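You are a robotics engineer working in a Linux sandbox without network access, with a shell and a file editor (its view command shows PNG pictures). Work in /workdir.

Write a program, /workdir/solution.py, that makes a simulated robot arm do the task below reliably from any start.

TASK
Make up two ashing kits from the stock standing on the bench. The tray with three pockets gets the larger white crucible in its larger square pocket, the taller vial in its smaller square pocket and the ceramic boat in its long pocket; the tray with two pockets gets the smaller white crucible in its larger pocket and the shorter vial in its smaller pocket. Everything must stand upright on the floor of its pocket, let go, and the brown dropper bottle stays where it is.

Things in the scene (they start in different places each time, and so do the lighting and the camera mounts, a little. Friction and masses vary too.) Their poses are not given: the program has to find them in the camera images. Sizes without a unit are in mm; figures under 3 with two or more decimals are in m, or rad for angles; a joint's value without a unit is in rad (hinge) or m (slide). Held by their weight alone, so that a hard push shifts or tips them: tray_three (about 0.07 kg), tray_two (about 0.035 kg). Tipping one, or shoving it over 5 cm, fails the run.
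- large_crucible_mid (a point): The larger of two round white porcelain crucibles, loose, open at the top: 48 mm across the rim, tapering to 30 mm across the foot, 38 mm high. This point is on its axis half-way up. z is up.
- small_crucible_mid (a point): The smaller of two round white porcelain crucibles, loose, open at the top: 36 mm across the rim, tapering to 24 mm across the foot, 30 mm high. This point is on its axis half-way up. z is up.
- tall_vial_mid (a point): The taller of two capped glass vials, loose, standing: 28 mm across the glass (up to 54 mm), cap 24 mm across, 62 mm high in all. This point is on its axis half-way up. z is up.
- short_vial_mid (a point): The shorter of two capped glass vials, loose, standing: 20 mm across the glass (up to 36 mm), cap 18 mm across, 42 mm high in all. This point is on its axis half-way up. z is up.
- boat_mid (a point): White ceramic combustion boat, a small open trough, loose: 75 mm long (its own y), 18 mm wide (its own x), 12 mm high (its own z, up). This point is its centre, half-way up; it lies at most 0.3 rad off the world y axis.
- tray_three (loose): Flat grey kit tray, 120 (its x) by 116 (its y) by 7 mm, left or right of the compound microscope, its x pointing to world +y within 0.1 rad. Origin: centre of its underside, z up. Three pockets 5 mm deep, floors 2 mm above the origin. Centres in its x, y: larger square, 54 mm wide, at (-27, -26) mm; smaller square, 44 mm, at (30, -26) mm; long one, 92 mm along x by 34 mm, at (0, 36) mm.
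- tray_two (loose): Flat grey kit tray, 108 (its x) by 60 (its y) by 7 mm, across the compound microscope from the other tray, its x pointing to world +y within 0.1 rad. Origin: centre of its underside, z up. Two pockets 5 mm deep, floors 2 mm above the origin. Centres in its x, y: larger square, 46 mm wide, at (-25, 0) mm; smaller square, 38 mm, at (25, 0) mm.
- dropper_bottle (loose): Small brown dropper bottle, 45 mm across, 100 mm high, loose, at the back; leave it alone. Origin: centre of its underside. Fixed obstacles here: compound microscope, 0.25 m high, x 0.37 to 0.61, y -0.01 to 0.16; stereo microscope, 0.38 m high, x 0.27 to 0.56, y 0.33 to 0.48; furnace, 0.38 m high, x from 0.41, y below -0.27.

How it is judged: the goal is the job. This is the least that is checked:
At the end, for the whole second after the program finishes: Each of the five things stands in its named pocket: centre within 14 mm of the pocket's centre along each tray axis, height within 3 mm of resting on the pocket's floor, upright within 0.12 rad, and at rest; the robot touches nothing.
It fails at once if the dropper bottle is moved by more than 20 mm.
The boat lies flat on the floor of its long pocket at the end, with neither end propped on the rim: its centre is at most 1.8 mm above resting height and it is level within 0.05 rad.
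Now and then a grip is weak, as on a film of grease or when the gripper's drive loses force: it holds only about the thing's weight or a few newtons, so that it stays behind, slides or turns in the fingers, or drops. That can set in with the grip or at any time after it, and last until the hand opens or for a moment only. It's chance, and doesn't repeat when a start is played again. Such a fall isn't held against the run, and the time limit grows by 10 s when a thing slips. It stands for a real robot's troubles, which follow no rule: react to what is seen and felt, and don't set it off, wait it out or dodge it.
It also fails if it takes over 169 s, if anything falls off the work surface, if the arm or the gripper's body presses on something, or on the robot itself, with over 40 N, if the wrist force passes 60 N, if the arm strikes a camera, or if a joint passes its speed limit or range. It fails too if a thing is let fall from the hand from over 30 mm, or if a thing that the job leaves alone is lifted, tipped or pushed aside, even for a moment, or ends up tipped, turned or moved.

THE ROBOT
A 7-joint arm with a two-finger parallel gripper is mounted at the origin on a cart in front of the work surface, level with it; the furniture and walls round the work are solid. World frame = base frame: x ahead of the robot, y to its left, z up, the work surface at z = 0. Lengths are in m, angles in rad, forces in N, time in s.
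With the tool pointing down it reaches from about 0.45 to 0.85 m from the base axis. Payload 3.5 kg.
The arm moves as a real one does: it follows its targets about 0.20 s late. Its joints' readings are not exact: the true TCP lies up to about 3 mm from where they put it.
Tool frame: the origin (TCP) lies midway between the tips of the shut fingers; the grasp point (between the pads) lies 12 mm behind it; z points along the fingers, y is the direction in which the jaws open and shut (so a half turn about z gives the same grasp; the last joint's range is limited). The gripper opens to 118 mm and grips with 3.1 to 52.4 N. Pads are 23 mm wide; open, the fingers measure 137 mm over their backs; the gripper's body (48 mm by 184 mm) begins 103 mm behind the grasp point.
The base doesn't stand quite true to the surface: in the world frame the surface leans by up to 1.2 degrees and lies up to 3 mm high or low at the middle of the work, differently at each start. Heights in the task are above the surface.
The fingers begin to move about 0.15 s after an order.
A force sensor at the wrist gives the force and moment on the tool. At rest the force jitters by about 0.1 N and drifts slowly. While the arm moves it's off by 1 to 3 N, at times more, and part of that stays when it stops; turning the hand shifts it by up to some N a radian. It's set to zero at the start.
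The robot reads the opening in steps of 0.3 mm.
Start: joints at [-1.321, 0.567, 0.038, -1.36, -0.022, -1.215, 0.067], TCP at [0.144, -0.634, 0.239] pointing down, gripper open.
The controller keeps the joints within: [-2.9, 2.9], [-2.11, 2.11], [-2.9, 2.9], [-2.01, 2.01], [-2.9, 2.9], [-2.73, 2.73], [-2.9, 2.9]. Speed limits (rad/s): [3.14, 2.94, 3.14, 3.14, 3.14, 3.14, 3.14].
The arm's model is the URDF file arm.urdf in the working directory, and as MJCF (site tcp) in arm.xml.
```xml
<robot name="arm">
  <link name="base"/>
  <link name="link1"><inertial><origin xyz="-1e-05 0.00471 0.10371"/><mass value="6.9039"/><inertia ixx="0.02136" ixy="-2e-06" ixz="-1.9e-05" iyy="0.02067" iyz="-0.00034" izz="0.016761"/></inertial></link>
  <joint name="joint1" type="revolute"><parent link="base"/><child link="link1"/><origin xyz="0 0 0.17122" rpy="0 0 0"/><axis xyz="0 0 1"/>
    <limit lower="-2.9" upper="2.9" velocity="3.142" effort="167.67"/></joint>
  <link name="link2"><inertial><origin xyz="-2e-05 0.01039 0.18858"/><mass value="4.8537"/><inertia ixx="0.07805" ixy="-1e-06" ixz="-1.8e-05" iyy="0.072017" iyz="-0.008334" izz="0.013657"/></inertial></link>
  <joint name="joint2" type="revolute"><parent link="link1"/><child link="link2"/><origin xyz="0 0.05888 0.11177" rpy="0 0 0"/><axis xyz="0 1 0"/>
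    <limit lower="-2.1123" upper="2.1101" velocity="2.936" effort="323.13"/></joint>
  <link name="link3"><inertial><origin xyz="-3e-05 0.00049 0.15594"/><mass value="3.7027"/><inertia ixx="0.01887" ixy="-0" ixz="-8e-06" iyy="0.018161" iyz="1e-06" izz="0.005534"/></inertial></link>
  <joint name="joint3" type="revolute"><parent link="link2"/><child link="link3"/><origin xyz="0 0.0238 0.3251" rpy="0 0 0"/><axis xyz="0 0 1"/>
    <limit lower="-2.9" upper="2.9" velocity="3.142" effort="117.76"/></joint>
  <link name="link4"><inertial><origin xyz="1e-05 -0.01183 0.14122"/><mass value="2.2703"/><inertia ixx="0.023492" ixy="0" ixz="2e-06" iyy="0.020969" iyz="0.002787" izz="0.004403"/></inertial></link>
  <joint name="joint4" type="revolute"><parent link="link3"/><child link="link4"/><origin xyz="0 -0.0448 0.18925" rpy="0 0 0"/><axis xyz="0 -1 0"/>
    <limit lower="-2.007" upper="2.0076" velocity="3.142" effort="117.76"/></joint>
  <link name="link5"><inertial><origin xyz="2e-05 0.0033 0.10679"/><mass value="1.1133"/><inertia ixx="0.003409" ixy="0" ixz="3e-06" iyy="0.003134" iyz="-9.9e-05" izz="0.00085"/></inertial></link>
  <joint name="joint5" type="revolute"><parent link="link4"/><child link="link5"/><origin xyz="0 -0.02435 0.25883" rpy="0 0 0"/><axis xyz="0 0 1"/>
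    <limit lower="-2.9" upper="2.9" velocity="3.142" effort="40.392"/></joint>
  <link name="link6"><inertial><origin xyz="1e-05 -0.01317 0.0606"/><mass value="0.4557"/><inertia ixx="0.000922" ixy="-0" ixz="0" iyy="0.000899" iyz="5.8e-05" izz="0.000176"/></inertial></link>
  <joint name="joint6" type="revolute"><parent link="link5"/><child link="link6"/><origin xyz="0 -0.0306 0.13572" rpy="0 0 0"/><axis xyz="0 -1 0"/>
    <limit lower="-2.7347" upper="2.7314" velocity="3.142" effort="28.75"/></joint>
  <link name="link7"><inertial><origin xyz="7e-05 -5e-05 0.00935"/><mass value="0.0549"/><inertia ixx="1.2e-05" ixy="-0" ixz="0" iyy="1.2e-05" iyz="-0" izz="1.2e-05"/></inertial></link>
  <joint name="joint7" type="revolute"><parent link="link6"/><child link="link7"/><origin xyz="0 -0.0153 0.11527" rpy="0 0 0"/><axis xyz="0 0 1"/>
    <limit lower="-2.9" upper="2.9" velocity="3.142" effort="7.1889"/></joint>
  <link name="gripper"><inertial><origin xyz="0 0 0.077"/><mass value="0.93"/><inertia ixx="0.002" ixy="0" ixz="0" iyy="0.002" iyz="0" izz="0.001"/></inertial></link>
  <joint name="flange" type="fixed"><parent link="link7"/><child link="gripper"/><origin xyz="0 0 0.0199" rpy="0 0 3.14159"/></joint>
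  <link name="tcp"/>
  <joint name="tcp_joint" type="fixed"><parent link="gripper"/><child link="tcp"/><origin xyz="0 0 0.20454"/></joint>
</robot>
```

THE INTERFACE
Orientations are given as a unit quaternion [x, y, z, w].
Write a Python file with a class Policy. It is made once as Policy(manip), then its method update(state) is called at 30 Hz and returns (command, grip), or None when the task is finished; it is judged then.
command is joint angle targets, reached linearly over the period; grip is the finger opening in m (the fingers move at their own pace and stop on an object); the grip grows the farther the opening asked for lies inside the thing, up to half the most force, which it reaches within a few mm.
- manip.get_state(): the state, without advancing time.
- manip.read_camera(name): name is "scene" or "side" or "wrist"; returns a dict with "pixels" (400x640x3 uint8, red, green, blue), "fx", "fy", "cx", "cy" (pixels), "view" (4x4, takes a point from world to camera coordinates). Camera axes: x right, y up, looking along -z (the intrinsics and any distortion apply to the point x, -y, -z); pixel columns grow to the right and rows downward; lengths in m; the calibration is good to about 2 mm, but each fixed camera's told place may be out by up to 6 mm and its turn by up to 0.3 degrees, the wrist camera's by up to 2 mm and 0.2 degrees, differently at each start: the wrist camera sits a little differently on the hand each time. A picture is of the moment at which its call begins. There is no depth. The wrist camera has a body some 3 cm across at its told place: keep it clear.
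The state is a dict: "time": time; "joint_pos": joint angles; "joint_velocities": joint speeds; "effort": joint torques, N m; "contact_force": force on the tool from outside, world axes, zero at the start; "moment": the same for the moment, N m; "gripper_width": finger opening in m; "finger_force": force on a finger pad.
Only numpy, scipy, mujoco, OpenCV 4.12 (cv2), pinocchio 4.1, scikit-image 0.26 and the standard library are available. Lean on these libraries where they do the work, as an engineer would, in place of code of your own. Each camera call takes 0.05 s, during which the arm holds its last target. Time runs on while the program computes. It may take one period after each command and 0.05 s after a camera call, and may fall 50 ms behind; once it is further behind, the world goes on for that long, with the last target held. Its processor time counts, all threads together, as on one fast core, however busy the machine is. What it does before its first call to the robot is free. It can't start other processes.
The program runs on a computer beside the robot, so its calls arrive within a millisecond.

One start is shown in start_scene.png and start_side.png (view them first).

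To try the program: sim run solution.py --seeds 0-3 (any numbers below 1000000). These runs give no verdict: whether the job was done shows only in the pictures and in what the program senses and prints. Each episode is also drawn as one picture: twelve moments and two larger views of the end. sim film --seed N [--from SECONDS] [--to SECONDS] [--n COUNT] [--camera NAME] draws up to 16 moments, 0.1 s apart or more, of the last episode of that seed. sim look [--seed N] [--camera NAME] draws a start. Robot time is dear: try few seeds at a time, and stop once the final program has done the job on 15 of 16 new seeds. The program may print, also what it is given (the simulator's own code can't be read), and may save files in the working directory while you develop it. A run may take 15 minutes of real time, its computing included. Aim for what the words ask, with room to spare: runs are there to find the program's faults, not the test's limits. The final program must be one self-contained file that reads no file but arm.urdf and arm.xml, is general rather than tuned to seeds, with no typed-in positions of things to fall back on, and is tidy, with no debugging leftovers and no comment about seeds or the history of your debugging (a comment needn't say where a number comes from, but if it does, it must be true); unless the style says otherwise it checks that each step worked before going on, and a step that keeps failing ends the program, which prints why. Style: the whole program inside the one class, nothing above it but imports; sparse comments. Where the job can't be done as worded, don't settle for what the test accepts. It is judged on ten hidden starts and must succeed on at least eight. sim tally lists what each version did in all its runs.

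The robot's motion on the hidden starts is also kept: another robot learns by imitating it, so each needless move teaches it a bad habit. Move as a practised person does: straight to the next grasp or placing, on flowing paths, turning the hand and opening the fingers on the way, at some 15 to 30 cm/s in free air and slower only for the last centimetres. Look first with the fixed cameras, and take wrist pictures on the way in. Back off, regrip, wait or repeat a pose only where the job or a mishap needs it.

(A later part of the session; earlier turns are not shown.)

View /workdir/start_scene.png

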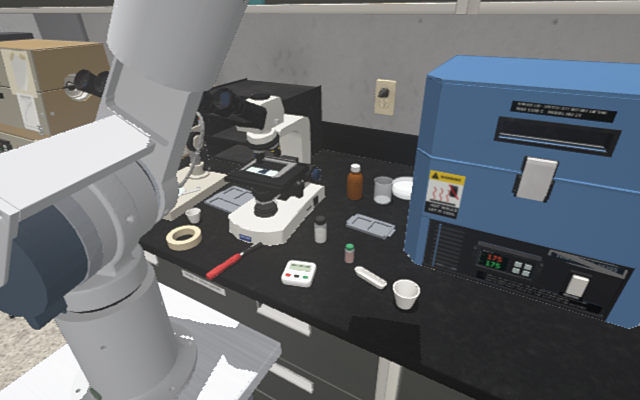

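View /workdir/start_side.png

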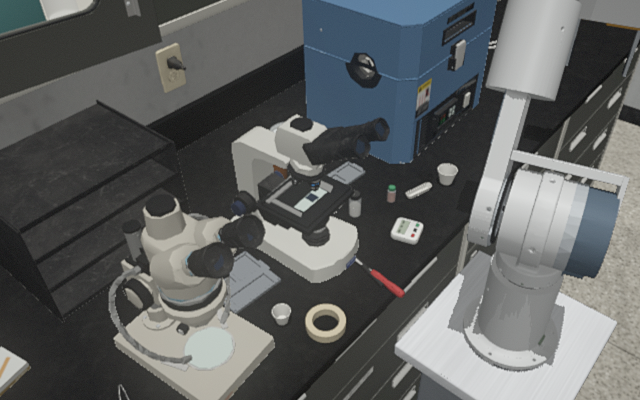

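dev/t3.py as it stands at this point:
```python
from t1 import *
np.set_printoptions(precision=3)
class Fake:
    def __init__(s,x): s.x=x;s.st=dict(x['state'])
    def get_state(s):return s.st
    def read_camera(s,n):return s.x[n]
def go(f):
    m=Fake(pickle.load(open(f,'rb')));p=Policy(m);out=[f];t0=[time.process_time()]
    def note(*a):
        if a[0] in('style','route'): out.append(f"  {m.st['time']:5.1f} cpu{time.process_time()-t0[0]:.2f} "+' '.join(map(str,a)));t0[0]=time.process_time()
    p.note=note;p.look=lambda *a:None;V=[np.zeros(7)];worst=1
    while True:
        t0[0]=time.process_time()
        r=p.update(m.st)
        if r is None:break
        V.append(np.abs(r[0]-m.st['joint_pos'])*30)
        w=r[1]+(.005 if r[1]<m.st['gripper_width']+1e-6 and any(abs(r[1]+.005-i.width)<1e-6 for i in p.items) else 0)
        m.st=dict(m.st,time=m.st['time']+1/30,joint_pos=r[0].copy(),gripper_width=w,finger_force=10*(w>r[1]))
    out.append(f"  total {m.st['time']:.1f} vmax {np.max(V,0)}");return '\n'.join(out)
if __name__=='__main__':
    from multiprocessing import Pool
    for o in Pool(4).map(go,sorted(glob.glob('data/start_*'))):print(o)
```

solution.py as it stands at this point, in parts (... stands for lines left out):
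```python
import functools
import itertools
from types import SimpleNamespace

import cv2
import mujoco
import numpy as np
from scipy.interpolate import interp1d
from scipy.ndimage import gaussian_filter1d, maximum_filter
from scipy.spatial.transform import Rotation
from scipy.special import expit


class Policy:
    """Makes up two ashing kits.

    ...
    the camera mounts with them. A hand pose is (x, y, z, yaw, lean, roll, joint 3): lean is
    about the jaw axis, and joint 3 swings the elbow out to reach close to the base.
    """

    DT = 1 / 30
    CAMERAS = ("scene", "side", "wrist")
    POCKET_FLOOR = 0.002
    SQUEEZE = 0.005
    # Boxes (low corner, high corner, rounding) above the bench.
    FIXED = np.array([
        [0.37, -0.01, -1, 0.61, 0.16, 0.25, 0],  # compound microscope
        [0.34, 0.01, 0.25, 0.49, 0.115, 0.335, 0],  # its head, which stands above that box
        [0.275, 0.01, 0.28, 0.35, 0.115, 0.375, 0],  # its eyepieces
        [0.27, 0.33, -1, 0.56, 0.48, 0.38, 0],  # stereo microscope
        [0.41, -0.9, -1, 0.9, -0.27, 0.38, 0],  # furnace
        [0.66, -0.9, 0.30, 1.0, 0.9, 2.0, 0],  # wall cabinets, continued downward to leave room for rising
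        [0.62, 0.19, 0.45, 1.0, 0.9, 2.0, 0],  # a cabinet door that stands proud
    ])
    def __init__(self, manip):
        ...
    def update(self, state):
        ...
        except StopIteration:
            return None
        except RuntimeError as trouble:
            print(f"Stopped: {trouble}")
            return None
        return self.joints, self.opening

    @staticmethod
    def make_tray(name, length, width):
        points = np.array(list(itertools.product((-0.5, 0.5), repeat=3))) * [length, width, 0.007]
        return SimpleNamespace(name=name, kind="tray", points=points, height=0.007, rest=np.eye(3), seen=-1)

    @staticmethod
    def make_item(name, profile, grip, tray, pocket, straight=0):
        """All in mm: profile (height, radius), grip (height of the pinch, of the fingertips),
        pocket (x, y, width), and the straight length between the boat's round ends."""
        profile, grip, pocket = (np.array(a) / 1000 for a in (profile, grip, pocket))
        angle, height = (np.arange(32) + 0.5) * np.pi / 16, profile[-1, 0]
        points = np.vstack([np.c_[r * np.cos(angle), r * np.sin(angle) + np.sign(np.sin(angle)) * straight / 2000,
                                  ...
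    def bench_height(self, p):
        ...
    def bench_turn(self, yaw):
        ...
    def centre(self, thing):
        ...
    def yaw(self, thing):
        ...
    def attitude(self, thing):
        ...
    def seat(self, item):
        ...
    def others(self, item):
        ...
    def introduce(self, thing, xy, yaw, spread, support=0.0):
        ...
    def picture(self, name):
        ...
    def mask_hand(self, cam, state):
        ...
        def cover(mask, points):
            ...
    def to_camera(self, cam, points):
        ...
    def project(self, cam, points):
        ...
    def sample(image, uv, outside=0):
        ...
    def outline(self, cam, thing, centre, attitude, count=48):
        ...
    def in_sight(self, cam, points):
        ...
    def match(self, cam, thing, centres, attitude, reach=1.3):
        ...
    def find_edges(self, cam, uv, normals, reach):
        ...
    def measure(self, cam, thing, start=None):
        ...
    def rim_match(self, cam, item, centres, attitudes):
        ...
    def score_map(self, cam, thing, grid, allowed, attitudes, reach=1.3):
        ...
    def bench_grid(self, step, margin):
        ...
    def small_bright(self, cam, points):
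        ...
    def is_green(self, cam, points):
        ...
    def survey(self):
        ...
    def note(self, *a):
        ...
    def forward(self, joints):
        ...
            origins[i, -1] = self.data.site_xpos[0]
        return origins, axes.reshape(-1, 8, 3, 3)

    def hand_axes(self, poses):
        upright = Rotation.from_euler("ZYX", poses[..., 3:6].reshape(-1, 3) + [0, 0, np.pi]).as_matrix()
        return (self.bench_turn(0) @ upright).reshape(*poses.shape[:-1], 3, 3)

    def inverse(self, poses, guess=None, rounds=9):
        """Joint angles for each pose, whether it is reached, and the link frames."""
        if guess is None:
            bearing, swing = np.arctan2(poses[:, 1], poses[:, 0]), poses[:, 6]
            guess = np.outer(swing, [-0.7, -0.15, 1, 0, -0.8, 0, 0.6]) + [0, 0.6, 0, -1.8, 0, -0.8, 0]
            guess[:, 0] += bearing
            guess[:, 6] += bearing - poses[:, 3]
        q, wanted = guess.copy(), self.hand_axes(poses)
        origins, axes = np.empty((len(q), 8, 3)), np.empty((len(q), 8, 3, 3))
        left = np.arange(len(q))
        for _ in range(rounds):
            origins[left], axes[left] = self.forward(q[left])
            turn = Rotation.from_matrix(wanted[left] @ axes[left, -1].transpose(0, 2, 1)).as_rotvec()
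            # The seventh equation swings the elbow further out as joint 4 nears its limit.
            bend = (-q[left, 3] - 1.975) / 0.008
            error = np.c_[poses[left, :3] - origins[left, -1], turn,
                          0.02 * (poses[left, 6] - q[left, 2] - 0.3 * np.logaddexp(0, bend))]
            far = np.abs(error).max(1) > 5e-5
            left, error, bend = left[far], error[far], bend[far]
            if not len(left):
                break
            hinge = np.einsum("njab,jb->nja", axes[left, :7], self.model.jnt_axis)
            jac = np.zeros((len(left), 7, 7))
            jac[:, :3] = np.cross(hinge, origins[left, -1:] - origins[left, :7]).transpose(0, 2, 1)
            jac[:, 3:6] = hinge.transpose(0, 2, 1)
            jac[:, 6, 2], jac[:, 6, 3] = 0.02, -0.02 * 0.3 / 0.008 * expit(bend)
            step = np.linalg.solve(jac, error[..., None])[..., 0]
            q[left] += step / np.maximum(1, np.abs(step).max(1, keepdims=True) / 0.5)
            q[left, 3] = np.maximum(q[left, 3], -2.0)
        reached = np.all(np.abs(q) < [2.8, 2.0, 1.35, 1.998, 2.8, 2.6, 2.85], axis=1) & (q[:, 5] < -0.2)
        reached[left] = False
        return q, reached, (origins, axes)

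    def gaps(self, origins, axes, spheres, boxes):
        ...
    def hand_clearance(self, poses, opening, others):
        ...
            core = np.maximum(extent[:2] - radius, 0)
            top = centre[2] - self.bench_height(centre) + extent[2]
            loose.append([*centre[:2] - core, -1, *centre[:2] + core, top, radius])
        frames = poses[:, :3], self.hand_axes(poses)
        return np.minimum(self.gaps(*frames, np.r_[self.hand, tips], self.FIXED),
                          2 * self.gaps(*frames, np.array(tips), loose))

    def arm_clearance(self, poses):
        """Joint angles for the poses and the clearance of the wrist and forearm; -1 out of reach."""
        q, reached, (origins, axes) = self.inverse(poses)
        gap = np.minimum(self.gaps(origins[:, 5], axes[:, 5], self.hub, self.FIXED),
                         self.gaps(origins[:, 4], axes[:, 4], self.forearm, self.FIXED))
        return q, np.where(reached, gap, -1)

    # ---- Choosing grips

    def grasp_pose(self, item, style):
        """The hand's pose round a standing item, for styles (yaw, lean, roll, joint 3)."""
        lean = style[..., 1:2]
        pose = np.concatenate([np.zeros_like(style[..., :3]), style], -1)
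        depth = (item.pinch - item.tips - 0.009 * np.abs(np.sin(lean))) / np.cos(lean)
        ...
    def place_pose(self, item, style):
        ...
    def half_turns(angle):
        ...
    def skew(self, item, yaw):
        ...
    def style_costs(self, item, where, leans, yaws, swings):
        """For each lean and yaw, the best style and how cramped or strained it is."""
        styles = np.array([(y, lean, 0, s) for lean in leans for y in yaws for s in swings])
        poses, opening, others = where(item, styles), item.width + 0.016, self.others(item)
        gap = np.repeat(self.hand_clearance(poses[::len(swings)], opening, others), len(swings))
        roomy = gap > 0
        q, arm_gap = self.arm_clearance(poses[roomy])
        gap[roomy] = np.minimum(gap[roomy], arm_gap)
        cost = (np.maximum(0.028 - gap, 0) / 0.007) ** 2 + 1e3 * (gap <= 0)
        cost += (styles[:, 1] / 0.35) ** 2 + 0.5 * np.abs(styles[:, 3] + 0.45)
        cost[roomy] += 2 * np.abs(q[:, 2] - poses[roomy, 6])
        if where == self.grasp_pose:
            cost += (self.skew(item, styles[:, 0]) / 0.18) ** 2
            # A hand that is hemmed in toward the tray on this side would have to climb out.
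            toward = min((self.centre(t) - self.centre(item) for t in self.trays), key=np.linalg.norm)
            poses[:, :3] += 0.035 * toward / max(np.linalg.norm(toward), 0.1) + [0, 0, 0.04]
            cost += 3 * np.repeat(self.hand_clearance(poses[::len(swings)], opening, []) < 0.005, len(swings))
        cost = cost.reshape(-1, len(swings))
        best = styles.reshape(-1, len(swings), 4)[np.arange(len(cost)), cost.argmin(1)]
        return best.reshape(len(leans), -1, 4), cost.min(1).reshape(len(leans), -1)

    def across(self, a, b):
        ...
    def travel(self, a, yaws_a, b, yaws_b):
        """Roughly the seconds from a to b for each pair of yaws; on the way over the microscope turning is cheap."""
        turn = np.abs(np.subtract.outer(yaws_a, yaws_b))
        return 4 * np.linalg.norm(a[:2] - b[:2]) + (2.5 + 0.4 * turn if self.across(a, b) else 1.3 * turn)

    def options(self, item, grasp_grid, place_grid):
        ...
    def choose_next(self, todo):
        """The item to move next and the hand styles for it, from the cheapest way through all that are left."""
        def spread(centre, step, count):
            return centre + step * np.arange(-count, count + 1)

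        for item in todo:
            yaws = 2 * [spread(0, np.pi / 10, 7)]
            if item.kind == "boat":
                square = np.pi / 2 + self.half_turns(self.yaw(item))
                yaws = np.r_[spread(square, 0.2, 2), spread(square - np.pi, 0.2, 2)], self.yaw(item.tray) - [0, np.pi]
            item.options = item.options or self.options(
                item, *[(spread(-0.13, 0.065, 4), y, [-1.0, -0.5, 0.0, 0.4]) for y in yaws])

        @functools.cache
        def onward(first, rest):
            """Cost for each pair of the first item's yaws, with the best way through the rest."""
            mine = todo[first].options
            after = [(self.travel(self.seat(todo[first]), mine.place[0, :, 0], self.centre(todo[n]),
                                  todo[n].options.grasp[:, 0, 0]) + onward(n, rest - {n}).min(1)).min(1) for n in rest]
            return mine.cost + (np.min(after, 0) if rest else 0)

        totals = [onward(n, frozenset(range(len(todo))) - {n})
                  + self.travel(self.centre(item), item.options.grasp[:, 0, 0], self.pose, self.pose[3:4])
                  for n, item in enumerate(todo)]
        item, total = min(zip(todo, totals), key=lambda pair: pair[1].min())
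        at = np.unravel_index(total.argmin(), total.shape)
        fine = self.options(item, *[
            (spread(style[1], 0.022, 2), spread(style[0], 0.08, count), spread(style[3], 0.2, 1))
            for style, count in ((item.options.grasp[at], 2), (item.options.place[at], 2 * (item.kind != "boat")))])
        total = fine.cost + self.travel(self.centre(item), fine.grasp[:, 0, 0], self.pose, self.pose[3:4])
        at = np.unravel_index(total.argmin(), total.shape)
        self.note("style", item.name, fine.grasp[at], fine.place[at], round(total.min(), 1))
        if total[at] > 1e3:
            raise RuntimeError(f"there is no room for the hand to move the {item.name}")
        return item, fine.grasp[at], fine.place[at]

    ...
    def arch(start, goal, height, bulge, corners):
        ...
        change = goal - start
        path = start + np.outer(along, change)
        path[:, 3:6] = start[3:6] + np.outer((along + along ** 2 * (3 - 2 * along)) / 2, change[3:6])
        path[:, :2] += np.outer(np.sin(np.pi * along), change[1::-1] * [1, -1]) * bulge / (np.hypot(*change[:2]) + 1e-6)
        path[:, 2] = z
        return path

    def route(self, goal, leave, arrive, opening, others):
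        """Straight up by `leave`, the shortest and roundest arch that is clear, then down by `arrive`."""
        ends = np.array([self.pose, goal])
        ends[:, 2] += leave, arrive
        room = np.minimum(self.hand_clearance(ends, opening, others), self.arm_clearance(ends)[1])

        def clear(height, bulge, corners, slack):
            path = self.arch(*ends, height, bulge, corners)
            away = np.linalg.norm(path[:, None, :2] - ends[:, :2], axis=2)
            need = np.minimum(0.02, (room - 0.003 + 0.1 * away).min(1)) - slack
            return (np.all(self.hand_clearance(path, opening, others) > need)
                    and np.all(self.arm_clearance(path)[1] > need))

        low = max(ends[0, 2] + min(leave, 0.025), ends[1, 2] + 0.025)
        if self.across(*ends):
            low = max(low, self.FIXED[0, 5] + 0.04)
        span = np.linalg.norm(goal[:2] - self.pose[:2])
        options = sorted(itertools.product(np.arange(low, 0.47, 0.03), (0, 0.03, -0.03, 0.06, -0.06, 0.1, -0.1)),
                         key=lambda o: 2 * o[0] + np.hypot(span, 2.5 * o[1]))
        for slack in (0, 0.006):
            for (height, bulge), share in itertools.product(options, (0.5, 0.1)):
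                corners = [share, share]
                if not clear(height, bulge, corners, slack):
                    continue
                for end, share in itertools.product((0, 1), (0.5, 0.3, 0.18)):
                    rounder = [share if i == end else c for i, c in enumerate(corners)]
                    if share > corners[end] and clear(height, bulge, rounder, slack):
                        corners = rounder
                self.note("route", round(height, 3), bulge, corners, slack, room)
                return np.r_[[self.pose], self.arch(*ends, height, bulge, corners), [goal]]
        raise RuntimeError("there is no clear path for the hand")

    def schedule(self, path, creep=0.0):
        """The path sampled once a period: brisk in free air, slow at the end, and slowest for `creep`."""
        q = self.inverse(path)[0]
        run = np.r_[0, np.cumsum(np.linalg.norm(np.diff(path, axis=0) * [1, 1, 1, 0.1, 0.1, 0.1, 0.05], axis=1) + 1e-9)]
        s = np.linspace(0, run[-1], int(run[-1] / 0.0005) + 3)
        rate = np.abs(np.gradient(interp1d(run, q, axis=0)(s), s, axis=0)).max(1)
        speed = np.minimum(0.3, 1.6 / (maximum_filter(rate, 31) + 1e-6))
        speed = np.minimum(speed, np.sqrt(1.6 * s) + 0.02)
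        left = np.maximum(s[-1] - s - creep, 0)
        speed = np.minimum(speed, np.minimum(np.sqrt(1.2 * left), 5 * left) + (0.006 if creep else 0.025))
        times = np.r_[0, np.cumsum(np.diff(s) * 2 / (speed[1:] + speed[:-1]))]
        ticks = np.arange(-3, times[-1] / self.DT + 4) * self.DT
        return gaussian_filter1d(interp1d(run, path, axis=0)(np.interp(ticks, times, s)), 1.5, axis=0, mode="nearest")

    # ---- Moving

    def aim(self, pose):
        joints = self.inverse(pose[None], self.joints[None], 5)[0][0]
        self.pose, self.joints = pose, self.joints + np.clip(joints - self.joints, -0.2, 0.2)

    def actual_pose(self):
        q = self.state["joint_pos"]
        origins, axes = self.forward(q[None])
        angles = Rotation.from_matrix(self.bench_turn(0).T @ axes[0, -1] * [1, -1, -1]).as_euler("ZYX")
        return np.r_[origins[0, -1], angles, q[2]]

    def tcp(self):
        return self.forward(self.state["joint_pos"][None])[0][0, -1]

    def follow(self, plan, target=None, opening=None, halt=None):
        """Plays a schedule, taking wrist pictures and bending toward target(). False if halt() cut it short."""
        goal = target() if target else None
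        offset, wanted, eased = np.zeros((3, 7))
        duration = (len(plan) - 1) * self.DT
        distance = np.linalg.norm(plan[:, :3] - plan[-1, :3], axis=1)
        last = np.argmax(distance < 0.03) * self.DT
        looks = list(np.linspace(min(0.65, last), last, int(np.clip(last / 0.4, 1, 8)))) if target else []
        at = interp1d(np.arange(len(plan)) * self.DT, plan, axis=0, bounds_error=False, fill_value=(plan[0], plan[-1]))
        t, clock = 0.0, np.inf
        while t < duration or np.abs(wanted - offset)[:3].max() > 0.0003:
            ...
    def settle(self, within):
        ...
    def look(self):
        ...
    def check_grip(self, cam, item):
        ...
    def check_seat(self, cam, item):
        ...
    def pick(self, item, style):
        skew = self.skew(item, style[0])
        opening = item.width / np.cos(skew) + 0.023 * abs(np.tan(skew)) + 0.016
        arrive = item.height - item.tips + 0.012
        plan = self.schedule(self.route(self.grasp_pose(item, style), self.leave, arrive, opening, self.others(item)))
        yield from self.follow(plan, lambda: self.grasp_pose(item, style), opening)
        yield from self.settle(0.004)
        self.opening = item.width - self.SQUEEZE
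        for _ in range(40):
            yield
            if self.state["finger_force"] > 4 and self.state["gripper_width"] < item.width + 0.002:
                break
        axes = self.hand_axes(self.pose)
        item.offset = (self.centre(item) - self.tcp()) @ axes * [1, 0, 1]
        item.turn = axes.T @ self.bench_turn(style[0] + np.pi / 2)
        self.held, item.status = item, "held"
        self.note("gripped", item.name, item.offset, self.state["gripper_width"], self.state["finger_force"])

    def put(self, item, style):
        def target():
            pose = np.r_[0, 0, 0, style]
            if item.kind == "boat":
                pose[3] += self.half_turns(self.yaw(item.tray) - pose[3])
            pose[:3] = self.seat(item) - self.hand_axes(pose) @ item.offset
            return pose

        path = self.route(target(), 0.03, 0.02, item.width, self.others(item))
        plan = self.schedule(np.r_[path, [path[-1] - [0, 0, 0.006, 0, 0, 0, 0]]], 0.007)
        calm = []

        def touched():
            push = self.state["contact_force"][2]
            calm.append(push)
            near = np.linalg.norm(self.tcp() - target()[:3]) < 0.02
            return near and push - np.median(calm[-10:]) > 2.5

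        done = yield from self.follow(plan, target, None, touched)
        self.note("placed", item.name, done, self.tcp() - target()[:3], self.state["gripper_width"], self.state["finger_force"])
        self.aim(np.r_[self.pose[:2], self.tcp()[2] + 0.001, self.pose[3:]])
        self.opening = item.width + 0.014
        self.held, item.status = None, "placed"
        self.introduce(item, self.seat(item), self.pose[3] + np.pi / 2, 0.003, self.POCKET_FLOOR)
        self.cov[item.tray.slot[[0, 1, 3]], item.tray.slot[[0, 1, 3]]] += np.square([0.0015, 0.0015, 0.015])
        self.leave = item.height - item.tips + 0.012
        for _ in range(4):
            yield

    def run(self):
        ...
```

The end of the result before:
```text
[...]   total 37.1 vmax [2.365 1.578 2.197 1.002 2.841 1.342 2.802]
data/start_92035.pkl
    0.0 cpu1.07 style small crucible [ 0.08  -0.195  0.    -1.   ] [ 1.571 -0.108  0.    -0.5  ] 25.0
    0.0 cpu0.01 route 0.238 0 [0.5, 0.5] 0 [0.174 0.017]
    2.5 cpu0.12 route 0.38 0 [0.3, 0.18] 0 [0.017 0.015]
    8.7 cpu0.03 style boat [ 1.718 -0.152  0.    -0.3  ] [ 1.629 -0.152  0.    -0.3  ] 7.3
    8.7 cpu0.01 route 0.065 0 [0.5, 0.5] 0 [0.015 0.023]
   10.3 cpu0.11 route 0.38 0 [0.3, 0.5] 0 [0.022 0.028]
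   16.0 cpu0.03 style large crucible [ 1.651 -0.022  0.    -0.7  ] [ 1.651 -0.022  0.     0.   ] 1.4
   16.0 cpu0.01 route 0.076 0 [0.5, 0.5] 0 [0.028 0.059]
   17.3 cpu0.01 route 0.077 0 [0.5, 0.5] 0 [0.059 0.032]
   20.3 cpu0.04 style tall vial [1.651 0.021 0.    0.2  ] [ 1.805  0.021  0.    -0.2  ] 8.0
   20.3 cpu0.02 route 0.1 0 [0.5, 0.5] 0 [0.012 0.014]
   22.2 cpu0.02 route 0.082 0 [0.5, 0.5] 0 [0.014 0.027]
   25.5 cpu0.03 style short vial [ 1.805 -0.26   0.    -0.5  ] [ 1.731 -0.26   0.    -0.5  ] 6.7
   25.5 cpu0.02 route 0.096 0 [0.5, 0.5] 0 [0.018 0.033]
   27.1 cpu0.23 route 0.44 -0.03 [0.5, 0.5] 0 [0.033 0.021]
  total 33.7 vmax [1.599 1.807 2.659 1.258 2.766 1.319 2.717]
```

```bash
cd /workdir; cat > dev/ed.py <<'E'
s=open('/workdir/solution.py').read()
def rep(a,b):
    global s
    assert s.count(a)==1,(s.count(a),a); s=s.replace(a,b)
def between(a,b,new):
    global s
    i=s.index(a);j=s.index(b,i) if b else len(s);s=s[:i]+new+s[j:]
def save(): open('/workdir/solution.py','w').write(s)
E
cat > dev/e1.py <<'E'
from ed import *
between("    def inverse","    def gaps",'''    def inverse(self, poses, guess=None, give=0.0):
        """Joint angles and link frames for each pose. With `give`, the elbow swings out as joint 4 nears its limit."""
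        if guess is None:
            bearing, swing = np.arctan2(poses[:, 1], poses[:, 0]), poses[:, 6]
            guess = np.outer(swing, [-0.7, -0.15, 1, 0, -0.8, 0, 0.6]) + [0, 0.6, 0, -1.8, 0, -0.8, 0]
            guess[:, 0] += bearing
            guess[:, 6] += bearing - poses[:, 3]
        q, wanted = guess.copy(), self.hand_axes(poses)
        origins, axes = np.empty((len(q), 8, 3)), np.empty((len(q), 8, 3, 3))
        left = np.arange(len(q))
        for _ in range(10):
            origins[left], axes[left] = self.forward(q[left])
            turn = Rotation.from_matrix(wanted[left] @ axes[left, -1].transpose(0, 2, 1)).as_rotvec()
            bend = (-q[left, 3] - 1.98) / 0.006
            error = np.c_[poses[left, :3] - origins[left, -1], turn,
                          poses[left, 6] - q[left, 2] - give * np.logaddexp(0, bend)]
            far = np.abs(error).max(1) > 2e-5
            left, error, bend = left[far], error[far], bend[far]
            if not len(left):
                break
            hinge = np.einsum("njab,jb->nja", axes[left, :7], self.model.jnt_axis)
            jac = np.zeros((len(left), 7, 7))
            jac[:, :3] = np.cross(hinge, origins[left, -1:] - origins[left, :7]).transpose(0, 2, 1)
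            jac[:, 3:6] = hinge.transpose(0, 2, 1)
            jac[:, 6, 2], jac[:, 6, 3] = 1, -give / 0.006 * expit(bend)
            step = np.linalg.solve(jac, error[..., None])[..., 0]
            q[left] += step / np.maximum(1, np.abs(step).max(1, keepdims=True) / 0.5)
        return q, origins, axes

''')
between("    def arm_clearance","    # ---- Choosing",'''    def arm_clearance(self, poses, guess=None):
        """Joint angles, the clearance of wrist and forearm, and the room to the joint limits on a like scale."""
        q, origins, axes = self.inverse(poses, guess)
        gap = np.minimum(self.gaps(origins[:, 5], axes[:, 5], self.hub, self.FIXED),
                         self.gaps(origins[:, 4], axes[:, 4], self.forearm, self.FIXED))
        spare = np.minimum(([2.8, 2.0, 1.3, 1.97, 2.8, 2.6, 2.8] - np.abs(q)).min(1), -0.2 - q[:, 5])
        return q, gap, self.ROOM + spare - 10 * np.linalg.norm(origins[:, -1] - poses[:, :3], axis=1)

''')
rep("    SQUEEZE = 0.005\n","    SQUEEZE = 0.005\n    ROOM = 0.025  # clearance sought round the arm\n")
rep('''        q, arm_gap = self.arm_clearance(poses[roomy])
        gap[roomy] = np.minimum(gap[roomy], arm_gap)
''','''        gap[roomy] = np.min([gap[roomy], *self.arm_clearance(poses[roomy])[1:]], 0)
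''')
rep("        cost[roomy] += 2 * np.abs(q[:, 2] - poses[roomy, 6])\n","")
rep("[-1.0, -0.5, 0.0, 0.4]","[-1.2, -0.95, -0.65, -0.2, 0.3]")
rep("spread(style[3], 0.2, 1)","spread(style[3], 0.08, 2)")
rep("2.5 + 0.4 * turn","2.5 + 0.6 * turn")
rep('''                  for n, item in enumerate(todo)]
''','''                  for n, item in enumerate(todo)]
        if len(todo) == len(self.items):  # the outermost item lies on the way in, and is awkward to come back to
            nearest = np.argmin([np.linalg.norm(self.centre(item) - self.pose[:3]) for item in todo])
            totals[nearest] -= 100
''')
between("    @staticmethod\n    def arch","    def schedule",'''    def route(self, goal, leave, arrive, opening, others):
        """Straight up by `leave`, along a short smooth spline that keeps clear, and straight down by `arrive`."""
        count, scale = 11, np.array([1, 1, 1, 0.1, 0.4, 0.4, 0.06])
        knots = np.clip(np.arange(-3, count + 1) / (count - 3), 0, 1)
        basis = BSpline.design_matrix(np.linspace(0, 1, 91), knots, 3).toarray()
        ends = np.array([self.pose, goal])
        ends[:, 2] += leave, arrive
        control = np.r_[ends[:1], np.linspace(*ends, count - 2), ends[1:]]
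        control[[1, -2], 2] += min(leave, 0.02), 0.02
        slope, bend = np.diff(np.eye(count), 1, 0), np.diff(np.eye(count), 2, 0)
        stiffness = slope.T @ slope + 1.5 * bend.T @ bend
        # In these coordinates the spline's energy is a plain sum of squares about its relaxed shape.
        control[2:-2] -= np.linalg.solve(stiffness[2:-2, 2:-2], stiffness[2:-2] @ control)
        modes = np.zeros((count, count - 4))
        modes[2:-2] = np.linalg.inv(np.linalg.cholesky(stiffness[2:-2, 2:-2])).T
        free = np.eye(7)[[0, 1, 2, 3, 4, 6]] / scale

        def spline(x, rows=slice(None)):
            return basis[rows] @ (control + modes @ x.reshape(-1, 6) @ free)

        def room(poses, guess=None):
            q, *arm = self.arm_clearance(poses, guess)
            return np.stack([self.hand_clearance(poses, opening, others), *arm], 1), q

        at_ends = room(ends)[0]
        ramp = 0.06 * np.abs(np.linspace(0, 1, len(basis))[:, None] - [0, 1])
        need = np.minimum(self.ROOM, (at_ends - 0.002 + ramp[..., None]).min(1))
        rows = slice(3, -1, 3)

        def slack(x):
            return (room(spline(x, rows))[0] - need[rows]).ravel()

        def slack_slope(x):
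            poses = spline(x, rows)
            here, q = room(poses)
            there = room((poses + 0.001 * free[:, None]).reshape(-1, 7), np.tile(q, (6, 1)))[0].reshape(6, -1, 3)
            return np.einsum("dnk,nm->nkmd", (there - here) / 0.001, basis[rows] @ modes).reshape(here.size, -1)

        def shortfall(x):
            return (need - room(spline(x))[0]).max()

        best = None
        for height in (0.42, 0.33) if self.across(*ends) else (0, 0.33, 0.42):
            lift = np.zeros((count, 7))
            if height:
                arch = ends[[0, 0, 0, 0, 0, 0, 1, 1, 1, 1, 1]]
                arch[3:-3] = np.linspace(*ends, count - 6)
                arch[2:-2, 2] = np.maximum(height * np.array([0.55, 1, 1, 1, 1, 1, 0.55]), arch[2:-2, 2])
                lift = arch - control
            x = np.linalg.solve(modes[2:-2], lift[2:-2] @ np.linalg.pinv(free)).ravel()
            if height or shortfall(x) > 0:
                tried = [x]
                minimize(lambda x: x @ x / 2, x, jac=lambda x: x, method="SLSQP", callback=tried.append,
                         constraints={"type": "ineq", "fun": slack, "jac": slack_slope},
                         options={"maxiter": 12, "ftol": 2e-4})
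                x = min(tried[:1] + tried[-3:], key=lambda x: x @ x + 10 * max(shortfall(x) - 0.003, 0))
            if best is None or shortfall(x) < shortfall(best):
                best = x
            if shortfall(best) < 0.005:
                break
        gap = room(spline(best))[0].min(0)
        self.note("route", height, round(spline(best)[:, 2].max(), 3), round(shortfall(best), 3), gap, at_ends.min(1))
        if np.any(gap < np.minimum(0.003, at_ends.min(0) - 0.003)):
            raise RuntimeError("there is no clear path for the hand")
        return np.r_[[self.pose], spline(best), [goal]]

''')
rep("import interp1d","import BSpline, interp1d")
rep("from scipy.spatial","from scipy.optimize import minimize\nfrom scipy.spatial")
rep("self.inverse(pose[None], self.joints[None], 5)[0][0]","self.inverse(pose[None], self.joints[None], give=0.2)[0][0]")
rep("        left = np.maximum(s[-1] - s - creep, 0)\n",'''        line = gaussian_filter1d(interp1d(run, path[:, :3], axis=0)(s), 16, axis=0, mode="nearest")
        curve = np.linalg.norm(np.gradient(np.gradient(line, s, axis=0), s, axis=0), axis=1)
        speed = np.minimum(speed, np.maximum(0.12, 1 / np.sqrt(maximum_filter(curve, 41) + 1e-6)))
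        left = np.maximum(s[-1] - s - creep, 0)
''')
rep("arrive = item.height - item.tips + 0.012","arrive = max(item.height - item.tips + 0.012, 0.025)")
rep("self.leave = item.height - item.tips + 0.012","self.leave = max(item.height - item.tips + 0.012, 0.025)")
save()
E
python3 dev/e1.py; OMP_NUM_THREADS=1 python3 dev/t3.py | cut -c1-130
```

```text
data/start_39776.pkl
    0.0 cpu1.64 style tall vial [ 0.314 -0.26   0.    -0.79 ] [-1.257 -0.26   0.    -0.57 ] 8.2
    0.0 cpu0.05 route 0 0.238 -0.008 [0.033 0.039 0.054] [0.17  0.033]
    2.5 cpu0.29 route 0 0.122 0.0 [0.025 0.032 0.025] [0.032 0.03 ]
    7.1 cpu0.03 style short vial [-1.805 -0.347  0.    -1.2  ] [ 1.805 -0.347  0.    -0.49 ] 18.5
    7.1 cpu0.19 route 0 0.1 0.0 [0.01  0.037 0.019] [0.019 0.01 ]
    9.3 cpu0.40 route 0.42 0.389 0.002 [0.01  0.038 0.016] [0.01  0.021]
   15.4 cpu0.04 style boat [ 1.911 -0.173  0.    -0.95 ] [ 1.48  -0.173  0.     0.14 ] 7.0
   15.4 cpu1.66 route 0 0.079 0.001 [0.021 0.024 0.033] [0.021 0.024]
   17.2 cpu0.34 route 0.42 0.394 0.003 [0.022 0.025 0.035] [0.025 0.029]
   22.7 cpu0.05 style large crucible [ 1.491 -0.043  0.    -0.73 ] [ 1.491 -0.043  0.     0.14 ] 1.7
   22.7 cpu0.08 route 0 0.076 -0.004 [0.031 0.029 0.037] [0.029 0.037]
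   24.3 cpu0.08 route 0 0.08 -0.011 [0.036 0.045 0.037] [0.037 0.036]
   27.6 cpu0.05 style small crucible [ 1.731 -0.216  0.    -0.49 ] [ 1.571 -0.173  0.    -0.49 ] 13.1
   27.6 cpu0.07 route 0 0.078 -0.001 [0.016 0.045 0.044] [0.016 0.016]
   29.4 cpu0.35 route 0.42 0.401 0.003 [0.016 0.032 0.045] [0.016 0.017]
  total 35.6 vmax [2.111 1.581 2.773 0.94  2.394 1.231 2.834]
data/start_55990.pkl
    0.0 cpu1.62 style tall vial [ 0.314 -0.26   0.    -0.79 ] [ 0.314 -0.26   0.    -0.49 ] 6.1
    0.0 cpu0.08 route 0 0.238 -0.007 [0.032 0.038 0.047] [0.169 0.032]
    2.5 cpu0.66 route 0 0.132 0.001 [0.025 0.031 0.024] [0.031 0.029]
    6.4 cpu0.04 style boat [ 1.339 -0.021  0.    -0.73 ] [ 1.484 -0.021  0.    -0.49 ] 2.7
    6.4 cpu0.08 route 0 0.094 -0.002 [0.015 0.066 0.035] [0.015 0.035]
    8.4 cpu0.08 route 0 0.061 -0.012 [0.053 0.059 0.037] [0.037 0.053]
   11.5 cpu0.05 style small crucible [ 1.965 -0.238  0.    -0.36 ] [ 1.571 -0.173  0.    -0.49 ] 15.2
   11.5 cpu0.17 route 0 0.07 0.001 [0.014 0.059 0.066] [0.033 0.014]
   13.2 cpu0.39 route 0.42 0.404 0.002 [0.014 0.03  0.067] [0.014 0.019]
   18.5 cpu0.05 style large crucible [ 1.805 -0.217  0.    -1.03 ] [-1.885 -0.217  0.    -0.28 ] 8.7
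   18.5 cpu0.22 route 0 0.086 0.0 [0.02  0.029 0.04 ] [0.02  0.027]
   20.2 cpu0.36 route 0.42 0.406 0.003 [0.022 0.027 0.04 ] [0.027 0.027]
   26.1 cpu0.05 style short vial [-1.885 -0.369  0.    -1.03 ] [ 1.805 -0.347  0.    -0.49 ] 15.5
   26.1 cpu0.21 route 0 0.082 -0.0 [0.011 0.027 0.024] [0.011 0.014]
   28.0 cpu0.30 route 0.42 0.394 0.002 [0.014 0.036 0.023] [0.014 0.021]
  total 35.1 vmax [2.213 1.491 2.147 0.936 2.394 1.577 2.799]
data/start_64822.pkl
    0.0 cpu1.72 style short vial [ 0.314 -0.281  0.    -0.79 ] [ 0.314 -0.281  0.    -0.49 ] 6.3
    0.0 cpu0.08 route 0 0.238 -0.007 [0.032 0.033 0.051] [0.171 0.032]
    2.5 cpu0.73 route 0 0.108 0.0 [0.025 0.032 0.025] [0.032 0.03 ]
    6.5 cpu0.05 style small crucible [ 0.    -0.022  0.    -0.65 ] [ 1.097 -0.022  0.    -0.28 ] 12.1
    6.5 cpu0.35 route 0 0.085 0.0 [0.012 0.021 0.025] [0.03  0.012]
    8.5 cpu0.36 route 0 0.078 0.0 [0.012 0.022 0.025] [0.012 0.027]
   12.3 cpu0.03 style boat [ 1.55  -0.151  0.    -0.57 ] [ 1.531 -0.173  0.    -0.65 ] 10.4
   12.3 cpu0.16 route 0 0.067 0.001 [0.015 0.022 0.06 ] [0.015 0.022]
   14.1 cpu0.27 route 0.42 0.396 0.003 [0.022 0.021 0.061] [0.022 0.021]
   19.5 cpu0.05 style large crucible [ 1.725 -0.151  0.    -1.03 ] [ 1.571 -0.108  0.    -0.49 ] 8.0
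   19.5 cpu0.21 route 0 0.083 0.001 [0.022 0.02  0.039] [0.021 0.02 ]
   21.1 cpu0.14 route 0 0.088 0.002 [0.018 0.02  0.04 ] [0.02  0.018]
   24.4 cpu0.04 style tall vial [ 1.651 -0.325  0.    -0.49 ] [ 1.731 -0.325  0.    -0.49 ] 9.8
   24.4 cpu0.40 route 0.42 0.385 0.003 [0.012 0.024 0.089] [0.012 0.033]
   27.9 cpu0.26 route 0.42 0.418 0.003 [0.022 0.038 0.082] [0.028 0.024]
  total 34.3 vmax [2.187 1.167 2.192 0.944 1.677 1.223 2.788]
data/start_66933.pkl
    0.0 cpu1.31 style tall vial [ 0.548 -0.412  0.    -0.65 ] [ 1.571 -0.412  0.    -0.49 ] 19.3
    0.0 cpu0.06 route 0 0.238 -0.012 [0.037 0.067 0.044] [0.159 0.037]
    2.6 cpu0.31 route 0.42 0.405 0.003 [0.01  0.033 0.025] [0.037 0.01 ]
    8.5 cpu0.06 style short vial [ 1.965 -0.217  0.    -0.95 ] [ 1.731 -0.217  0.    -0.04 ] 6.9
    8.5 cpu0.19 route 0 0.104 0.0 [0.01  0.023 0.046] [0.01  0.023]
   10.5 cpu0.31 route 0.42 0.4 0.003 [0.022 0.024 0.041] [0.025 0.027]
   15.9 cpu0.02 style boat [ 1.404 -0.217  0.    -0.49 ] [ 1.628 -0.239  0.    -0.49 ] 19.2
   15.9 cpu0.23 route 0 0.085 0.0 [0.023 0.011 0.024] [0.028 0.012]
   17.7 cpu0.33 route 0.42 0.405 0.003 [0.015 0.011 0.025] [0.011 0.015]
   23.3 cpu0.05 style small crucible [ 1.805 -0.325  0.    -0.36 ] [-0.862 -0.325  0.    -0.49 ] 10.1
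   23.3 cpu0.52 route 0.42 0.385 0.003 [0.015 0.022 0.063] [0.015 0.025]
   27.0 cpu0.27 route 0 0.081 0.003 [0.025 0.021 0.022] [0.025 0.021]
   31.5 cpu0.05 style large crucible [-1.885 -0.195  0.    -1.04 ] [ 1.571 -0.195  0.    -0.49 ] 21.1
   31.5 cpu0.28 route 0 0.084 0.0 [0.007 0.021 0.02 ] [0.021 0.007]
   33.5 cpu0.34 route 0.42 0.404 0.003 [0.007 0.026 0.021] [0.007 0.026]
  total 40.2 vmax [2.373 1.368 1.811 1.043 1.844 1.237 2.782]
data/start_67790.pkl
    0.0 cpu1.24 style short vial [ 0.314 -0.347  0.    -0.87 ] [ 1.805 -0.347  0.    -0.49 ] 12.5
    0.0 cpu0.06 route 0 0.238 -0.017 [0.044 0.057 0.042] [0.172 0.042]
    2.5 cpu0.38 route 0.42 0.393 0.003 [0.021 0.036 0.024] [0.037 0.022]
    8.3 cpu0.04 style boat [ 1.877 -0.195  0.    -0.95 ] [-1.68  -0.195  0.    -0.49 ] 10.7
    8.3 cpu1.56 route 0 0.089 0.002 [0.021 0.02  0.031] [0.021 0.02 ]
   10.2 cpu0.36 route 0.42 0.387 0.002 [0.023 0.02  0.033] [0.02  0.034]
   16.1 cpu0.04 style tall vial [-1.725  0.065  0.    -0.79 ] [-1.725  0.065  0.     0.14 ] 1.7
   16.1 cpu0.08 route 0 0.096 -0.007 [0.032 0.034 0.045] [0.032 0.034]
   17.8 cpu0.07 route 0 0.085 -0.004 [0.029 0.037 0.037] [0.034 0.035]
   21.1 cpu0.04 style large crucible [-1.805 -0.303  0.    -1.28 ] [-1.885 -0.303  0.    -0.28 ] 7.5
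   21.1 cpu1.39 route 0 0.075 0.002 [0.016 0.037 0.025] [0.032 0.016]
   23.6 cpu0.28 route 0 0.08 -0.0 [0.016 0.026 0.025] [0.016 0.026]
   27.2 cpu0.05 style small crucible [-1.885 -0.13   0.    -0.79 ] [ 1.491 -0.13   0.    -0.95 ] 8.4
   27.2 cpu0.08 route 0 0.077 -0.001 [0.015 0.025 0.037] [0.015 0.032]
   29.0 cpu0.35 route 0.42 0.398 0.003 [0.022 0.021 0.037] [0.032 0.021]
  total 35.6 vmax [1.86  1.38  2.647 0.964 2.463 1.017 2.866]
data/start_68458.pkl
    0.0 cpu1.22 style small crucible [ 0.16  -0.195  0.    -1.11 ] [ 1.571 -0.152  0.    -0.49 ] 18.0
    0.0 cpu0.09 route 0 0.238 -0.001 [0.022 0.02  0.083] [0.173 0.02 ]
    2.4 cpu0.38 route 0.42 0.401 0.003 [0.018 0.019 0.044] [0.02  0.018]
    8.2 cpu0.04 style tall vial [ 1.725 -0.173  0.    -1.03 ] [-1.411 -0.173  0.    -0.36 ] 7.9
    8.2 cpu0.13 route 0 0.105 0.0 [0.018 0.027 0.055] [0.018 0.025]
   10.0 cpu0.41 route 0.42 0.419 0.004 [0.021 0.025 0.045] [0.025 0.041]
   15.7 cpu0.03 style boat [-1.701  0.     0.    -0.95 ] [-1.599  0.     0.    -0.49 ] 2.7
   15.7 cpu0.18 route 0 0.086 -0.0 [0.018 0.03  0.061] [0.018 0.03 ]
   17.6 cpu0.05 route 0 0.067 -0.001 [0.024 0.03  0.062] [0.029 0.024]
   20.7 cpu0.03 style large crucible [-1.725 -0.195  0.    -1.03 ] [-1.725 -0.195  0.    -0.28 ] 2.3
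   20.7 cpu0.18 route 0 0.08 0.0 [0.024 0.038 0.042] [0.024 0.038]
   22.4 cpu0.08 route 0 0.085 -0.002 [0.027 0.027 0.042] [0.039 0.027]
   25.7 cpu0.03 style short vial [-1.805 -0.369  0.    -0.95 ] [ 1.411 -0.347  0.    -0.49 ] 18.2
   25.7 cpu0.21 route 0 0.088 0.0 [0.011 0.026 0.013] [0.011 0.012]
   27.6 cpu0.89 route 0.33 0.392 0.008 [0.012 0.035 0.012] [0.012 0.018]
  total 34.4 vmax [1.794 1.533 2.372 0.904 2.744 0.974 2.793]
data/start_68459.pkl
    0.0 cpu1.81 style small crucible [ 0.234 -0.216  0.    -0.87 ] [-1.411 -0.216  0.    -0.49 ] 7.7
    0.0 cpu0.09 route 0 0.238 -0.004 [0.033 0.029 0.036] [0.175 0.029]
    2.4 cpu0.41 route 0 0.096 0.0 [0.025 0.028 0.025] [0.029 0.046]
    7.1 cpu0.06 style large crucible [-1.491 -0.043  0.    -1.04 ] [ 1.571 -0.065  0.     0.46 ] 8.5
    7.1 cpu0.08 route 0 0.08 -0.002 [0.027 0.029 0.067] [0.033 0.027]
    8.9 cpu0.49 route 0.42 0.408 0.003 [0.022 0.023 0.061] [0.027 0.023]
   14.4 cpu0.04 style boat [ 1.369 -0.152  0.    -0.73 ] [ 1.66  -0.152  0.    -0.95 ] 10.5
   14.4 cpu0.39 route 0.42 0.379 0.002 [0.011 0.021 0.064] [0.011 0.022]
   18.2 cpu0.47 route 0.42 0.394 0.003 [0.022 0.021 0.079] [0.022 0.021]
   23.7 cpu0.03 style short vial [ 1.725 -0.195  0.    -1.03 ] [-1.725 -0.195  0.    -0.36 ] 7.9
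   23.7 cpu0.19 route 0 0.083 0.002 [0.025 0.021 0.043] [0.021 0.027]
   25.4 cpu0.40 route 0.42 0.379 0.003 [0.022 0.032 0.038] [0.027 0.041]
   30.9 cpu0.03 style tall vial [-1.805 -0.412  0.    -1.03 ] [ 1.411 -0.369  0.    -0.49 ] 20.8
   30.9 cpu0.15 route 0 0.104 0.003 [0.011 0.028 0.018] [0.029 0.011]
   33.0 cpu0.23 route 0.42 0.405 0.003 [0.01  0.037 0.016] [0.01 0.02]
  total 39.9 vmax [1.769 1.444 1.779 0.931 2.389 1.124 2.803]
data/start_80142.pkl
    0.0 cpu1.71 style large crucible [ 0.314 -0.303  0.    -0.79 ] [-1.097 -0.303  0.    -0.49 ] 8.2
    0.0 cpu0.08 route 0 0.238 -0.009 [0.034 0.037 0.042] [0.175 0.034]
    2.4 cpu0.35 route 0 0.115 0.0 [0.025 0.037 0.025] [0.034 0.047]
    6.9 cpu0.05 style small crucible [-1.491 -0.044  0.    -0.95 ] [ 1.571 -0.065  0.     0.38 ] 10.9
    6.9 cpu0.19 route 0 0.079 0.0 [0.015 0.027 0.083] [0.015 0.024]
    8.8 cpu1.02 route 0.42 0.397 0.003 [0.022 0.018 0.034] [0.024 0.018]
   14.3 cpu0.03 style boat [ 1.788 -0.173  0.    -0.95 ] [ 1.496 -0.173  0.     0.14 ] 11.5
   14.3 cpu0.19 route 0 0.078 0.0 [0.016 0.018 0.027] [0.016 0.021]
   16.3 cpu0.28 route 0.42 0.395 0.002 [0.023 0.022 0.029] [0.022 0.027]
   21.8 cpu0.04 style tall vial [ 1.651  0.     0.    -0.57 ] [1.417 0.    0.    0.14 ] 4.7
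   21.8 cpu0.17 route 0 0.095 0.003 [0.018 0.027 0.034] [0.024 0.018]
   23.7 cpu0.05 route 0 0.085 -0.001 [0.018 0.03  0.027] [0.018 0.028]
   27.2 cpu0.03 style short vial [ 1.257 -0.217  0.    -0.49 ] [ 1.885 -0.26   0.    -0.79 ] 13.0
   27.2 cpu0.16 route 0 0.082 -0.0 [0.016 0.016 0.058] [0.016 0.016]
   29.2 cpu0.29 route 0.42 0.398 0.003 [0.016 0.016 0.054] [0.016 0.02 ]
  total 35.6 vmax [2.117 1.329 2.742 0.957 2.76  1.183 2.818]
data/start_83028.pkl
    0.0 cpu1.52 style large crucible [ 0.314 -0.195  0.    -1.11 ] [ 1.571 -0.13   0.    -0.49 ] 18.3
    0.0 cpu0.05 route 0 0.238 -0.001 [0.033 0.025 0.069] [0.167 0.025]
    2.4 cpu0.43 route 0.42 0.397 0.004 [0.016 0.025 0.03 ] [0.025 0.016]
    8.2 cpu0.04 style short vial [-1.725  0.043  0.    -0.79 ] [-1.725  0.043  0.    -0.36 ] 6.4
    8.2 cpu0.54 route 0.42 0.375 0.002 [0.013 0.029 0.049] [0.013 0.038]
   12.1 cpu0.08 route 0 0.071 -0.01 [0.035 0.039 0.045] [0.038 0.035]
   15.3 cpu0.05 style small crucible [-1.885 -0.195  0.    -0.95 ] [-1.885 -0.195  0.    -0.36 ] 2.4
   15.3 cpu0.07 route 0 0.081 -0.009 [0.036 0.034 0.037] [0.036 0.034]
   17.1 cpu0.10 route 0 0.075 -0.0 [0.025 0.035 0.038] [0.035 0.025]
   20.2 cpu0.03 style boat [-1.778 -0.173  0.    -1.12 ] [ 1.597 -0.173  0.    -0.49 ] 18.0
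   20.2 cpu0.29 route 0 0.07 0.0 [0.01  0.05  0.022] [0.014 0.01 ]
   22.3 cpu0.33 route 0.42 0.383 0.005 [0.01  0.022 0.023] [0.01  0.022]
   28.0 cpu0.05 style tall vial [ 1.965 -0.238  0.    -1.04 ] [ 1.885 -0.282  0.    -0.79 ] 7.3
   28.0 cpu0.27 route 0 0.096 0.003 [0.022 0.022 0.059] [0.022 0.026]
   29.7 cpu1.93 route 0 0.092 0.002 [0.018 0.021 0.05 ] [0.024 0.018]
  total 34.0 vmax [1.489 1.534 2.298 0.982 2.548 1.678 2.809]
data/start_84723.pkl
    0.0 cpu1.57 style large crucible [ 0.314 -0.238  0.    -0.79 ] [-0.942 -0.238  0.    -0.49 ] 7.5
    0.0 cpu0.08 route 0 0.238 -0.002 [0.032 0.027 0.04 ] [0.175 0.027]
    2.4 cpu0.42 route 0 0.11 0.0 [0.025 0.027 0.025] [0.027 0.03 ]
    6.8 cpu0.06 style small crucible [-0.942 -0.087  0.    -1.03 ] [ 1.571 -0.087  0.     0.3  ] 7.7
    6.8 cpu0.08 route 0 0.081 -0.002 [0.016 0.052 0.043] [0.016 0.043]
    8.6 cpu0.34 route 0.42 0.398 0.003 [0.022 0.022 0.041] [0.043 0.022]
   14.1 cpu0.04 style boat [ 1.808 -0.173  0.    -0.95 ] [ 1.489 -0.173  0.     0.14 ] 11.5
   14.1 cpu0.28 route 0 0.075 0.001 [0.017 0.023 0.027] [0.017 0.023]
   16.0 cpu0.30 route 0.42 0.396 0.003 [0.022 0.023 0.029] [0.023 0.029]
   21.6 cpu0.03 style tall vial [ 1.571  0.044  0.    -0.73 ] [1.731 0.044 0.    0.14 ] 4.2
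   21.6 cpu0.12 route 0 0.099 0.002 [0.019 0.028 0.035] [0.023 0.019]
   23.5 cpu0.09 route 0 0.088 -0.001 [0.019 0.04  0.028] [0.019 0.027]
   26.9 cpu0.04 style short vial [ 1.805 -0.282  0.    -0.36 ] [ 1.805 -0.282  0.    -0.49 ] 7.0
   26.9 cpu0.26 route 0 0.085 0.0 [0.017 0.054 0.096] [0.017 0.028]
   28.9 cpu0.35 route 0.42 0.397 0.003 [0.021 0.027 0.092] [0.028 0.021]
  total 35.2 vmax [2.179 1.502 2.769 0.943 2.725 1.181 2.804]
data/start_85060.pkl
    0.0 cpu1.66 style short vial [ 0.314 -0.26   0.    -0.79 ] [ 1.731 -0.26   0.    -0.49 ] 11.7
    0.0 cpu0.08 route 0 0.238 -0.007 [0.033 0.032 0.051] [0.168 0.032]
    2.5 cpu0.32 route 0.42 0.395 0.003 [0.021 0.026 0.025] [0.032 0.021]
    8.3 cpu0.05 style tall vial [ 2.039 -0.217  0.    -0.95 ] [-1.177 -0.217  0.    -0.36 ] 8.2
    8.3 cpu0.22 route 0 0.106 0.001 [0.021 0.025 0.05 ] [0.021 0.031]
   10.2 cpu0.46 route 0.42 0.397 0.004 [0.021 0.03  0.041] [0.028 0.031]
   15.8 cpu0.03 style boat [-1.301 -0.022  0.    -1.03 ] [-1.548 -0.022  0.    -0.49 ] 1.9
   15.8 cpu0.08 route 0 0.094 -0.001 [0.016 0.058 0.038] [0.016 0.036]
   17.7 cpu0.09 route 0 0.062 -0.004 [0.029 0.052 0.04 ] [0.037 0.029]
   20.9 cpu0.05 style large crucible [-1.805 -0.325  0.    -1.28 ] [-1.731 -0.325  0.    -0.36 ] 10.1
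   20.9 cpu0.24 route 0 0.075 -0.0 [0.011 0.042 0.023] [0.023 0.011]
   22.8 cpu0.25 route 0 0.081 -0.0 [0.012 0.031 0.023] [0.012 0.032]
   26.4 cpu0.04 style small crucible [-1.731 -0.044  0.    -0.95 ] [ 1.571 -0.065  0.     0.3  ] 10.0
   26.4 cpu0.07 route 0 0.078 -0.0 [0.016 0.025 0.051] [0.016 0.019]
   28.2 cpu0.34 route 0.42 0.401 0.003 [0.019 0.02  0.036] [0.019 0.02 ]
  total 34.7 vmax [1.568 1.657 2.322 0.943 2.656 1.204 2.797]
data/start_92035.pkl
    0.0 cpu1.41 style small crucible [ 0.16  -0.195  0.    -1.11 ] [ 1.571 -0.108  0.    -0.49 ] 25.2
    0.0 cpu0.05 route 0 0.238 -0.001 [0.02  0.018 0.085] [0.174 0.018]
    2.4 cpu0.57 route 0.42 0.397 0.003 [0.015 0.018 0.039] [0.018 0.015]
    8.2 cpu0.05 style boat [ 1.838 -0.152  0.    -0.95 ] [ 1.629 -0.152  0.    -0.49 ] 9.4
    8.2 cpu0.21 route 0 0.075 0.0 [0.016 0.021 0.025] [0.016 0.021]
    9.9 cpu0.36 route 0.42 0.397 0.003 [0.022 0.021 0.027] [0.021 0.026]
   15.5 cpu0.05 style large crucible [ 1.651 -0.021  0.    -0.65 ] [ 1.651 -0.021  0.     0.14 ] 1.4
   15.5 cpu0.08 route 0 0.079 -0.002 [0.045 0.026 0.038] [0.026 0.038]
   17.1 cpu0.08 route 0 0.083 -0.013 [0.038 0.043 0.038] [0.038 0.043]
   20.3 cpu0.04 style tall vial [ 1.651 -0.022  0.    -0.57 ] [ 1.651 -0.022  0.    -0.2  ] 10.0
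   20.3 cpu0.18 route 0 0.102 0.0 [0.008 0.032 0.024] [0.012 0.008]
   22.4 cpu0.07 route 0 0.088 -0.001 [0.008 0.02  0.016] [0.008 0.028]
   25.8 cpu0.04 style short vial [ 1.651 -0.26   0.    -0.49 ] [ 1.731 -0.26   0.    -0.49 ] 6.7
   25.8 cpu0.16 route 0 0.094 0.0 [0.018 0.03  0.066] [0.018 0.03 ]
   27.7 cpu0.62 route 0.42 0.327 0.002 [0.021 0.026 0.062] [0.03  0.021]
  total 33.7 vmax [1.544 1.512 2.28  1.096 2.107 0.999 2.788]
```

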